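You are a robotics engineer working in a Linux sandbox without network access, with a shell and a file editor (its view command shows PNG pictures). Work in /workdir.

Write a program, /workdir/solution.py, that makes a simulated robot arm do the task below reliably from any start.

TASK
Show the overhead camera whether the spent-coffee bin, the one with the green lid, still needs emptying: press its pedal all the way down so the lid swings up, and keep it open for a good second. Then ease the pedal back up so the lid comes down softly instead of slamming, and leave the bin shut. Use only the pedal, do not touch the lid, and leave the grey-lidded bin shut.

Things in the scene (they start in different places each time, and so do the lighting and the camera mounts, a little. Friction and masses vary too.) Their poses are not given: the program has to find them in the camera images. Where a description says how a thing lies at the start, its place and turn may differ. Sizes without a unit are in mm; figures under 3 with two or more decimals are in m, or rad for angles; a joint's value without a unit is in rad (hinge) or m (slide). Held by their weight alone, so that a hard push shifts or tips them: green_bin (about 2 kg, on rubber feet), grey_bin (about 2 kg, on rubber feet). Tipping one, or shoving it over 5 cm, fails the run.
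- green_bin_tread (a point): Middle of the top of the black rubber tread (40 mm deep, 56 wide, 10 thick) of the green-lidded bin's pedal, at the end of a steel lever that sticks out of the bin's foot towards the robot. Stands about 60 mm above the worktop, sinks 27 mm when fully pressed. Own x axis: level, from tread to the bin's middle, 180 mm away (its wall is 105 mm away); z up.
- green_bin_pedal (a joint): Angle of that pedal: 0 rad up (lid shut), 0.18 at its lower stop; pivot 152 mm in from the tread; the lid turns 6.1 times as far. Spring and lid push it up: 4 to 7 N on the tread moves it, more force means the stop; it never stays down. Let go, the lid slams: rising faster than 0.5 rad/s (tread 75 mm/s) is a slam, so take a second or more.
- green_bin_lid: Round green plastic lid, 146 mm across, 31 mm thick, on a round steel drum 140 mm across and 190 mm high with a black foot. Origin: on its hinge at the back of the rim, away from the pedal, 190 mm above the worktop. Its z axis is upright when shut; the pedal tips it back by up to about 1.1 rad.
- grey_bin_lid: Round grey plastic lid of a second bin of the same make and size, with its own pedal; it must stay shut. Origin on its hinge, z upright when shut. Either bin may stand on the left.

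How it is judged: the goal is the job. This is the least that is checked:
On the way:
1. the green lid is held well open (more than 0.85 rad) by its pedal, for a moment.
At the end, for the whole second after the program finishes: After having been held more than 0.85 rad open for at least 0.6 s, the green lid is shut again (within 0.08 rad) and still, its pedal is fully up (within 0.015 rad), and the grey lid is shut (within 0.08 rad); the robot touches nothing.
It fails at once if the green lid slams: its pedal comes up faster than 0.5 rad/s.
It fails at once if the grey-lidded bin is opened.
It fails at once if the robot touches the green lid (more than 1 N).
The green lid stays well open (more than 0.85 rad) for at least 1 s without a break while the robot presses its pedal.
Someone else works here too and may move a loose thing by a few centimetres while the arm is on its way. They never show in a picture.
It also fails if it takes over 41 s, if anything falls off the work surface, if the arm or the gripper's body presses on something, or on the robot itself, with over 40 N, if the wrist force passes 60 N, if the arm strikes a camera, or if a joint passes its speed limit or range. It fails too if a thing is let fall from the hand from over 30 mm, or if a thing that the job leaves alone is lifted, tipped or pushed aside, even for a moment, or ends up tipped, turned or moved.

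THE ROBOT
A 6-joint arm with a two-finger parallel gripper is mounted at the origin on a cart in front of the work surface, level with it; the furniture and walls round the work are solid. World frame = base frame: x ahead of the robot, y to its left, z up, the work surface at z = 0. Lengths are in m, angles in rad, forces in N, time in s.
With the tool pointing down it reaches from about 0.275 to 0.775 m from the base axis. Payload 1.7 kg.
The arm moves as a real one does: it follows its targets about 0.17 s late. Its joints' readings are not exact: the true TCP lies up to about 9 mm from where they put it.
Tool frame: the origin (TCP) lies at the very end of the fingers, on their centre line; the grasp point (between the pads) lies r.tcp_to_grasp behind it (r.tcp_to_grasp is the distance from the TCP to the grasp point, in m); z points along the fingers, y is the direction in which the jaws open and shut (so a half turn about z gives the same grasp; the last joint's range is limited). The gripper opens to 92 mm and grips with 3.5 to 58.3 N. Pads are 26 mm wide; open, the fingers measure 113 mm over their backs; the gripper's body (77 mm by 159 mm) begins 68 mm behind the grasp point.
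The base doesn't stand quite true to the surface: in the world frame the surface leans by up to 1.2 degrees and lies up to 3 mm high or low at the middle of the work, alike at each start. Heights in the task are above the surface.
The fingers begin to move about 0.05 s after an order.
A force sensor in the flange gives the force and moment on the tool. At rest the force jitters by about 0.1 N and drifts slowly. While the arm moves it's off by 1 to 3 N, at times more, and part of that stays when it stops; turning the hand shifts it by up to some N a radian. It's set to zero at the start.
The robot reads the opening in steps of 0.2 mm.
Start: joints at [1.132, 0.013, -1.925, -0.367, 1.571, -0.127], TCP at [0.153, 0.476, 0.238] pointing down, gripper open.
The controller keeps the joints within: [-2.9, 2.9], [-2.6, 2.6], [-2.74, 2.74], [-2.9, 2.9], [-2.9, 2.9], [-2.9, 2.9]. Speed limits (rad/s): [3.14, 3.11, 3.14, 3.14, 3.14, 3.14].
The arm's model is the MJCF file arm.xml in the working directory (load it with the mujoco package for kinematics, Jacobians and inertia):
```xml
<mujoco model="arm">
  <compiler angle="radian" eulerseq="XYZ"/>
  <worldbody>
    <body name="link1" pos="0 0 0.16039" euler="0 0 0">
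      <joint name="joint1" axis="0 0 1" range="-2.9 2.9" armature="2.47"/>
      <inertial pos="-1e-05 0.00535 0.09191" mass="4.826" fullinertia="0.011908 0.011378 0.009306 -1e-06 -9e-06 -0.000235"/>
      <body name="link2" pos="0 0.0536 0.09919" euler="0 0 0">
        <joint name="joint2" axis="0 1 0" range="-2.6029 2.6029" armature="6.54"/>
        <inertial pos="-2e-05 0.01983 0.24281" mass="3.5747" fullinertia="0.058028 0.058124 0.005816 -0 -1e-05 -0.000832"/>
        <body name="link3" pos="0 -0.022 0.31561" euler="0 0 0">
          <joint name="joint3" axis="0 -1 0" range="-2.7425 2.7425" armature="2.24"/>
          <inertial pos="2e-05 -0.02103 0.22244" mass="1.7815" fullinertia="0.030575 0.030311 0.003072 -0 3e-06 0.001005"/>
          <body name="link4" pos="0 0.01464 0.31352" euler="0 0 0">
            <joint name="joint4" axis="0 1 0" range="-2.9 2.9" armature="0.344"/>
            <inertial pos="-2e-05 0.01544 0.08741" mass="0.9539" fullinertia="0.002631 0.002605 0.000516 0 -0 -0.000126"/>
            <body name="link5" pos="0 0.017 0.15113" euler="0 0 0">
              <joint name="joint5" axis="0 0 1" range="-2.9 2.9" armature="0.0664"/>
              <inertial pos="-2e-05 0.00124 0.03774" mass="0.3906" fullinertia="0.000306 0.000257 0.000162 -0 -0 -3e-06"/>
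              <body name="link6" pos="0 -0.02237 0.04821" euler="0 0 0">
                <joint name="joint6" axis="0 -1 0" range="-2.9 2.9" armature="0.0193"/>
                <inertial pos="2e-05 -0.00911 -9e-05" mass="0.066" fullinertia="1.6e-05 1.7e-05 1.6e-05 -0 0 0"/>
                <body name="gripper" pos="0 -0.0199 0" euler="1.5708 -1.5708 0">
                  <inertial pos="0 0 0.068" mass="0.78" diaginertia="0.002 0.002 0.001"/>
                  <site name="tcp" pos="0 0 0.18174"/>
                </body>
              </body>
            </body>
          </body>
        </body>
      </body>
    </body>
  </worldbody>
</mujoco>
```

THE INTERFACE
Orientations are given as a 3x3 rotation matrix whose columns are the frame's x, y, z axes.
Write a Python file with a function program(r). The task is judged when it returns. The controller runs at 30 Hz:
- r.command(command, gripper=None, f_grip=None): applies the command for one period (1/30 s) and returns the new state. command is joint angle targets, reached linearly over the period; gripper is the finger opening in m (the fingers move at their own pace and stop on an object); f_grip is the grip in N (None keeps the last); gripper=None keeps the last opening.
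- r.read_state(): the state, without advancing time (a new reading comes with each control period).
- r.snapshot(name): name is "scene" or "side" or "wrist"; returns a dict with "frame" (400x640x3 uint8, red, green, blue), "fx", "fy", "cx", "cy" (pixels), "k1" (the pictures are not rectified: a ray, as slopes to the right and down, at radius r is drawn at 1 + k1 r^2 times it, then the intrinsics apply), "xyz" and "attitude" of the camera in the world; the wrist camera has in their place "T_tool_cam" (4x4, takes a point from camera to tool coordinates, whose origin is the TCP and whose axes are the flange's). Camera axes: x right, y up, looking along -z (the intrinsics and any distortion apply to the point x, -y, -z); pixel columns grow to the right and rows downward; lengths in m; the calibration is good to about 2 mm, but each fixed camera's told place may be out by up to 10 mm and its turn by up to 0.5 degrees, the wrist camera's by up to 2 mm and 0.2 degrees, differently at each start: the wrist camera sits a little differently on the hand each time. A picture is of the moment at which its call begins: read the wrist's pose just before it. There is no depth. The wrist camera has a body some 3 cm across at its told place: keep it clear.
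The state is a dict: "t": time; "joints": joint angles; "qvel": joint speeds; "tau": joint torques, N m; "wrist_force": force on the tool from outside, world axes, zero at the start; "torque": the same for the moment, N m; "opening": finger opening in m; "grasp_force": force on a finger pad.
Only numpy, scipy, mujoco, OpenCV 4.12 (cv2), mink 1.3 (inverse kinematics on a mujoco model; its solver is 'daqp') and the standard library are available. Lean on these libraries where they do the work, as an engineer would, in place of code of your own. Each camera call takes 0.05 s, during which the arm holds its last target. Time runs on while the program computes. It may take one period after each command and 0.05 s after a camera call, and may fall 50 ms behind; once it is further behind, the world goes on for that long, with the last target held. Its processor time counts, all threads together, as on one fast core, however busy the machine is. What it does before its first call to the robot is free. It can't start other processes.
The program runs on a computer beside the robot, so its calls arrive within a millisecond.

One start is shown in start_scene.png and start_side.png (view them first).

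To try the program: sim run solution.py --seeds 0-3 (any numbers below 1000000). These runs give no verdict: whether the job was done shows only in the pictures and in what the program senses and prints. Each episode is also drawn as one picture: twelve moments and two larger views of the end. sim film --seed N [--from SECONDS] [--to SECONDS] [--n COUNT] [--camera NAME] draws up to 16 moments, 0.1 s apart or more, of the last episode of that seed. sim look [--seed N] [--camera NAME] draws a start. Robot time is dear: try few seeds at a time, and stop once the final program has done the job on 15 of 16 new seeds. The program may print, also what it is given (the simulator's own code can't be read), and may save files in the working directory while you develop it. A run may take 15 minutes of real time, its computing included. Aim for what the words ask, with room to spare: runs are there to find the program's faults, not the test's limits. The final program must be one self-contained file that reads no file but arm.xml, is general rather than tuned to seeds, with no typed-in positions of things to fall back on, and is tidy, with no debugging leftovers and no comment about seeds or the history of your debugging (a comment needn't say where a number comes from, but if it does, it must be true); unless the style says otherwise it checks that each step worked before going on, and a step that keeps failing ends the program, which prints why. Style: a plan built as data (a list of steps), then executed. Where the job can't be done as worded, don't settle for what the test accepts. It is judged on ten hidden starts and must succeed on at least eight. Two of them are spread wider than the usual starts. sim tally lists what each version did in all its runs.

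View /workdir/start_scene.png

View /workdir/start_side.png

```bash
cd /workdir; ls -la; sim --help; sim run --help; sim look --help; sim film --help; nproc; cat arm.xml | head -50
```

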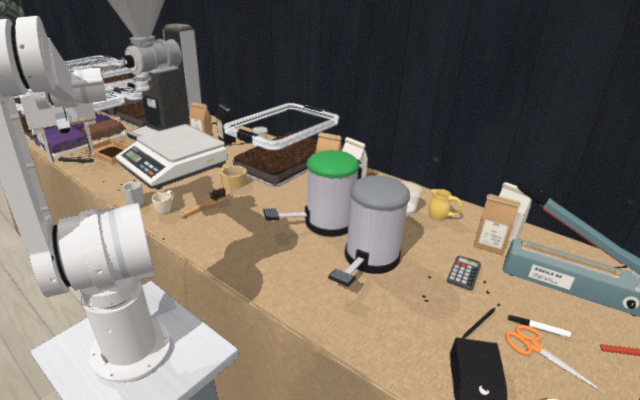

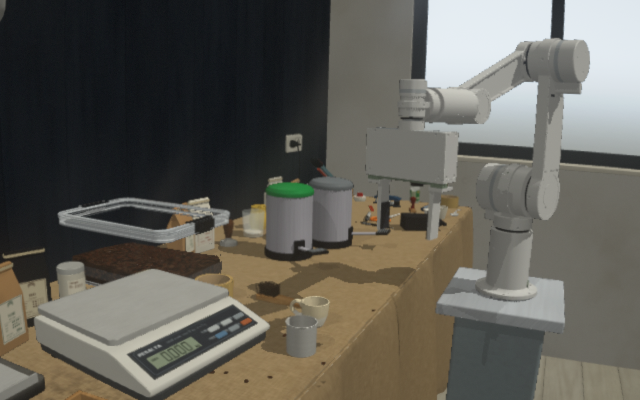

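```text
total 732
drwxr-xr-x  3 agent agent   4096 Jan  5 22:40 .
drwxr-xr-x 23 root  root    4096 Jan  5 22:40 ..
-rw-r--r--  1 agent agent   2080 Jan  1  1970 arm.xml
drwxr-xr-x  2 agent agent   4096 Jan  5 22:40 pics
-rw-r--r--  1 agent agent 423639 Jan  1  1970 start_scene.png
-rw-r--r--  1 agent agent 305163 Jan  1  1970 start_side.png
usage: sim [-h] {run,look,film,tally} ...

positional arguments:
  {run,look,film,tally}

options:
  -h, --help            show this help message and exit
usage: sim run [-h] [--seeds SEEDS] [--film] program

positional arguments:
  program

options:
  -h, --help     show this help message and exit
  --seeds SEEDS
  --film
usage: sim look [-h] [--seed SEED] [--camera CAMERA]

options:
  -h, --help       show this help message and exit
  --seed SEED
  --camera CAMERA
usage: sim film [-h] [--seed SEED] [--from START] [--to STOP] [--n N]
                [--camera CAMERA]

options:
  -h, --help       show this help message and exit
  --seed SEED
  --from START
  --to STOP
  --n N
  --camera CAMERA
4
<mujoco model="arm">
  <compiler angle="radian" eulerseq="XYZ"/>
  <worldbody>
    <body name="link1" pos="0 0 0.16039" euler="0 0 0">
      <joint name="joint1" axis="0 0 1" range="-2.9 2.9" armature="2.47"/>
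      <inertial pos="-1e-05 0.00535 0.09191" mass="4.826" fullinertia="0.011908 0.011378 0.009306 -1e-06 -9e-06 -0.000235"/>
      <body name="link2" pos="0 0.0536 0.09919" euler="0 0 0">
        <joint name="joint2" axis="0 1 0" range="-2.6029 2.6029" armature="6.54"/>
        <inertial pos="-2e-05 0.01983 0.24281" mass="3.5747" fullinertia="0.058028 0.058124 0.005816 -0 -1e-05 -0.000832"/>
        <body name="link3" pos="0 -0.022 0.31561" euler="0 0 0">
          <joint name="joint3" axis="0 -1 0" range="-2.7425 2.7425" armature="2.24"/>
          <inertial pos="2e-05 -0.02103 0.22244" mass="1.7815" fullinertia="0.030575 0.030311 0.003072 -0 3e-06 0.001005"/>
          <body name="link4" pos="0 0.01464 0.31352" euler="0 0 0">
            <joint name="joint4" axis="0 1 0" range="-2.9 2.9" armature="0.344"/>
            <inertial pos="-2e-05 0.01544 0.08741" mass="0.9539" fullinertia="0.002631 0.002605 0.000516 0 -0 -0.000126"/>
            <body name="link5" pos="0 0.017 0.15113" euler="0 0 0">
              <joint name="joint5" axis="0 0 1" range="-2.9 2.9" armature="0.0664"/>
              <inertial pos="-2e-05 0.00124 0.03774" mass="0.3906" fullinertia="0.000306 0.000257 0.000162 -0 -0 -3e-06"/>
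              <body name="link6" pos="0 -0.02237 0.04821" euler="0 0 0">
                <joint name="joint6" axis="0 -1 0" range="-2.9 2.9" armature="0.0193"/>
                <inertial pos="2e-05 -0.00911 -9e-05" mass="0.066" fullinertia="1.6e-05 1.7e-05 1.6e-05 -0 0 0"/>
                <body name="gripper" pos="0 -0.0199 0" euler="1.5708 -1.5708 0">
                  <inertial pos="0 0 0.068" mass="0.78" diaginertia="0.002 0.002 0.001"/>
                  <site name="tcp" pos="0 0 0.18174"/>
                </body>
              </body>
            </body>
          </body>
        </body>
      </body>
    </body>
  </worldbody>
</mujoco>
```

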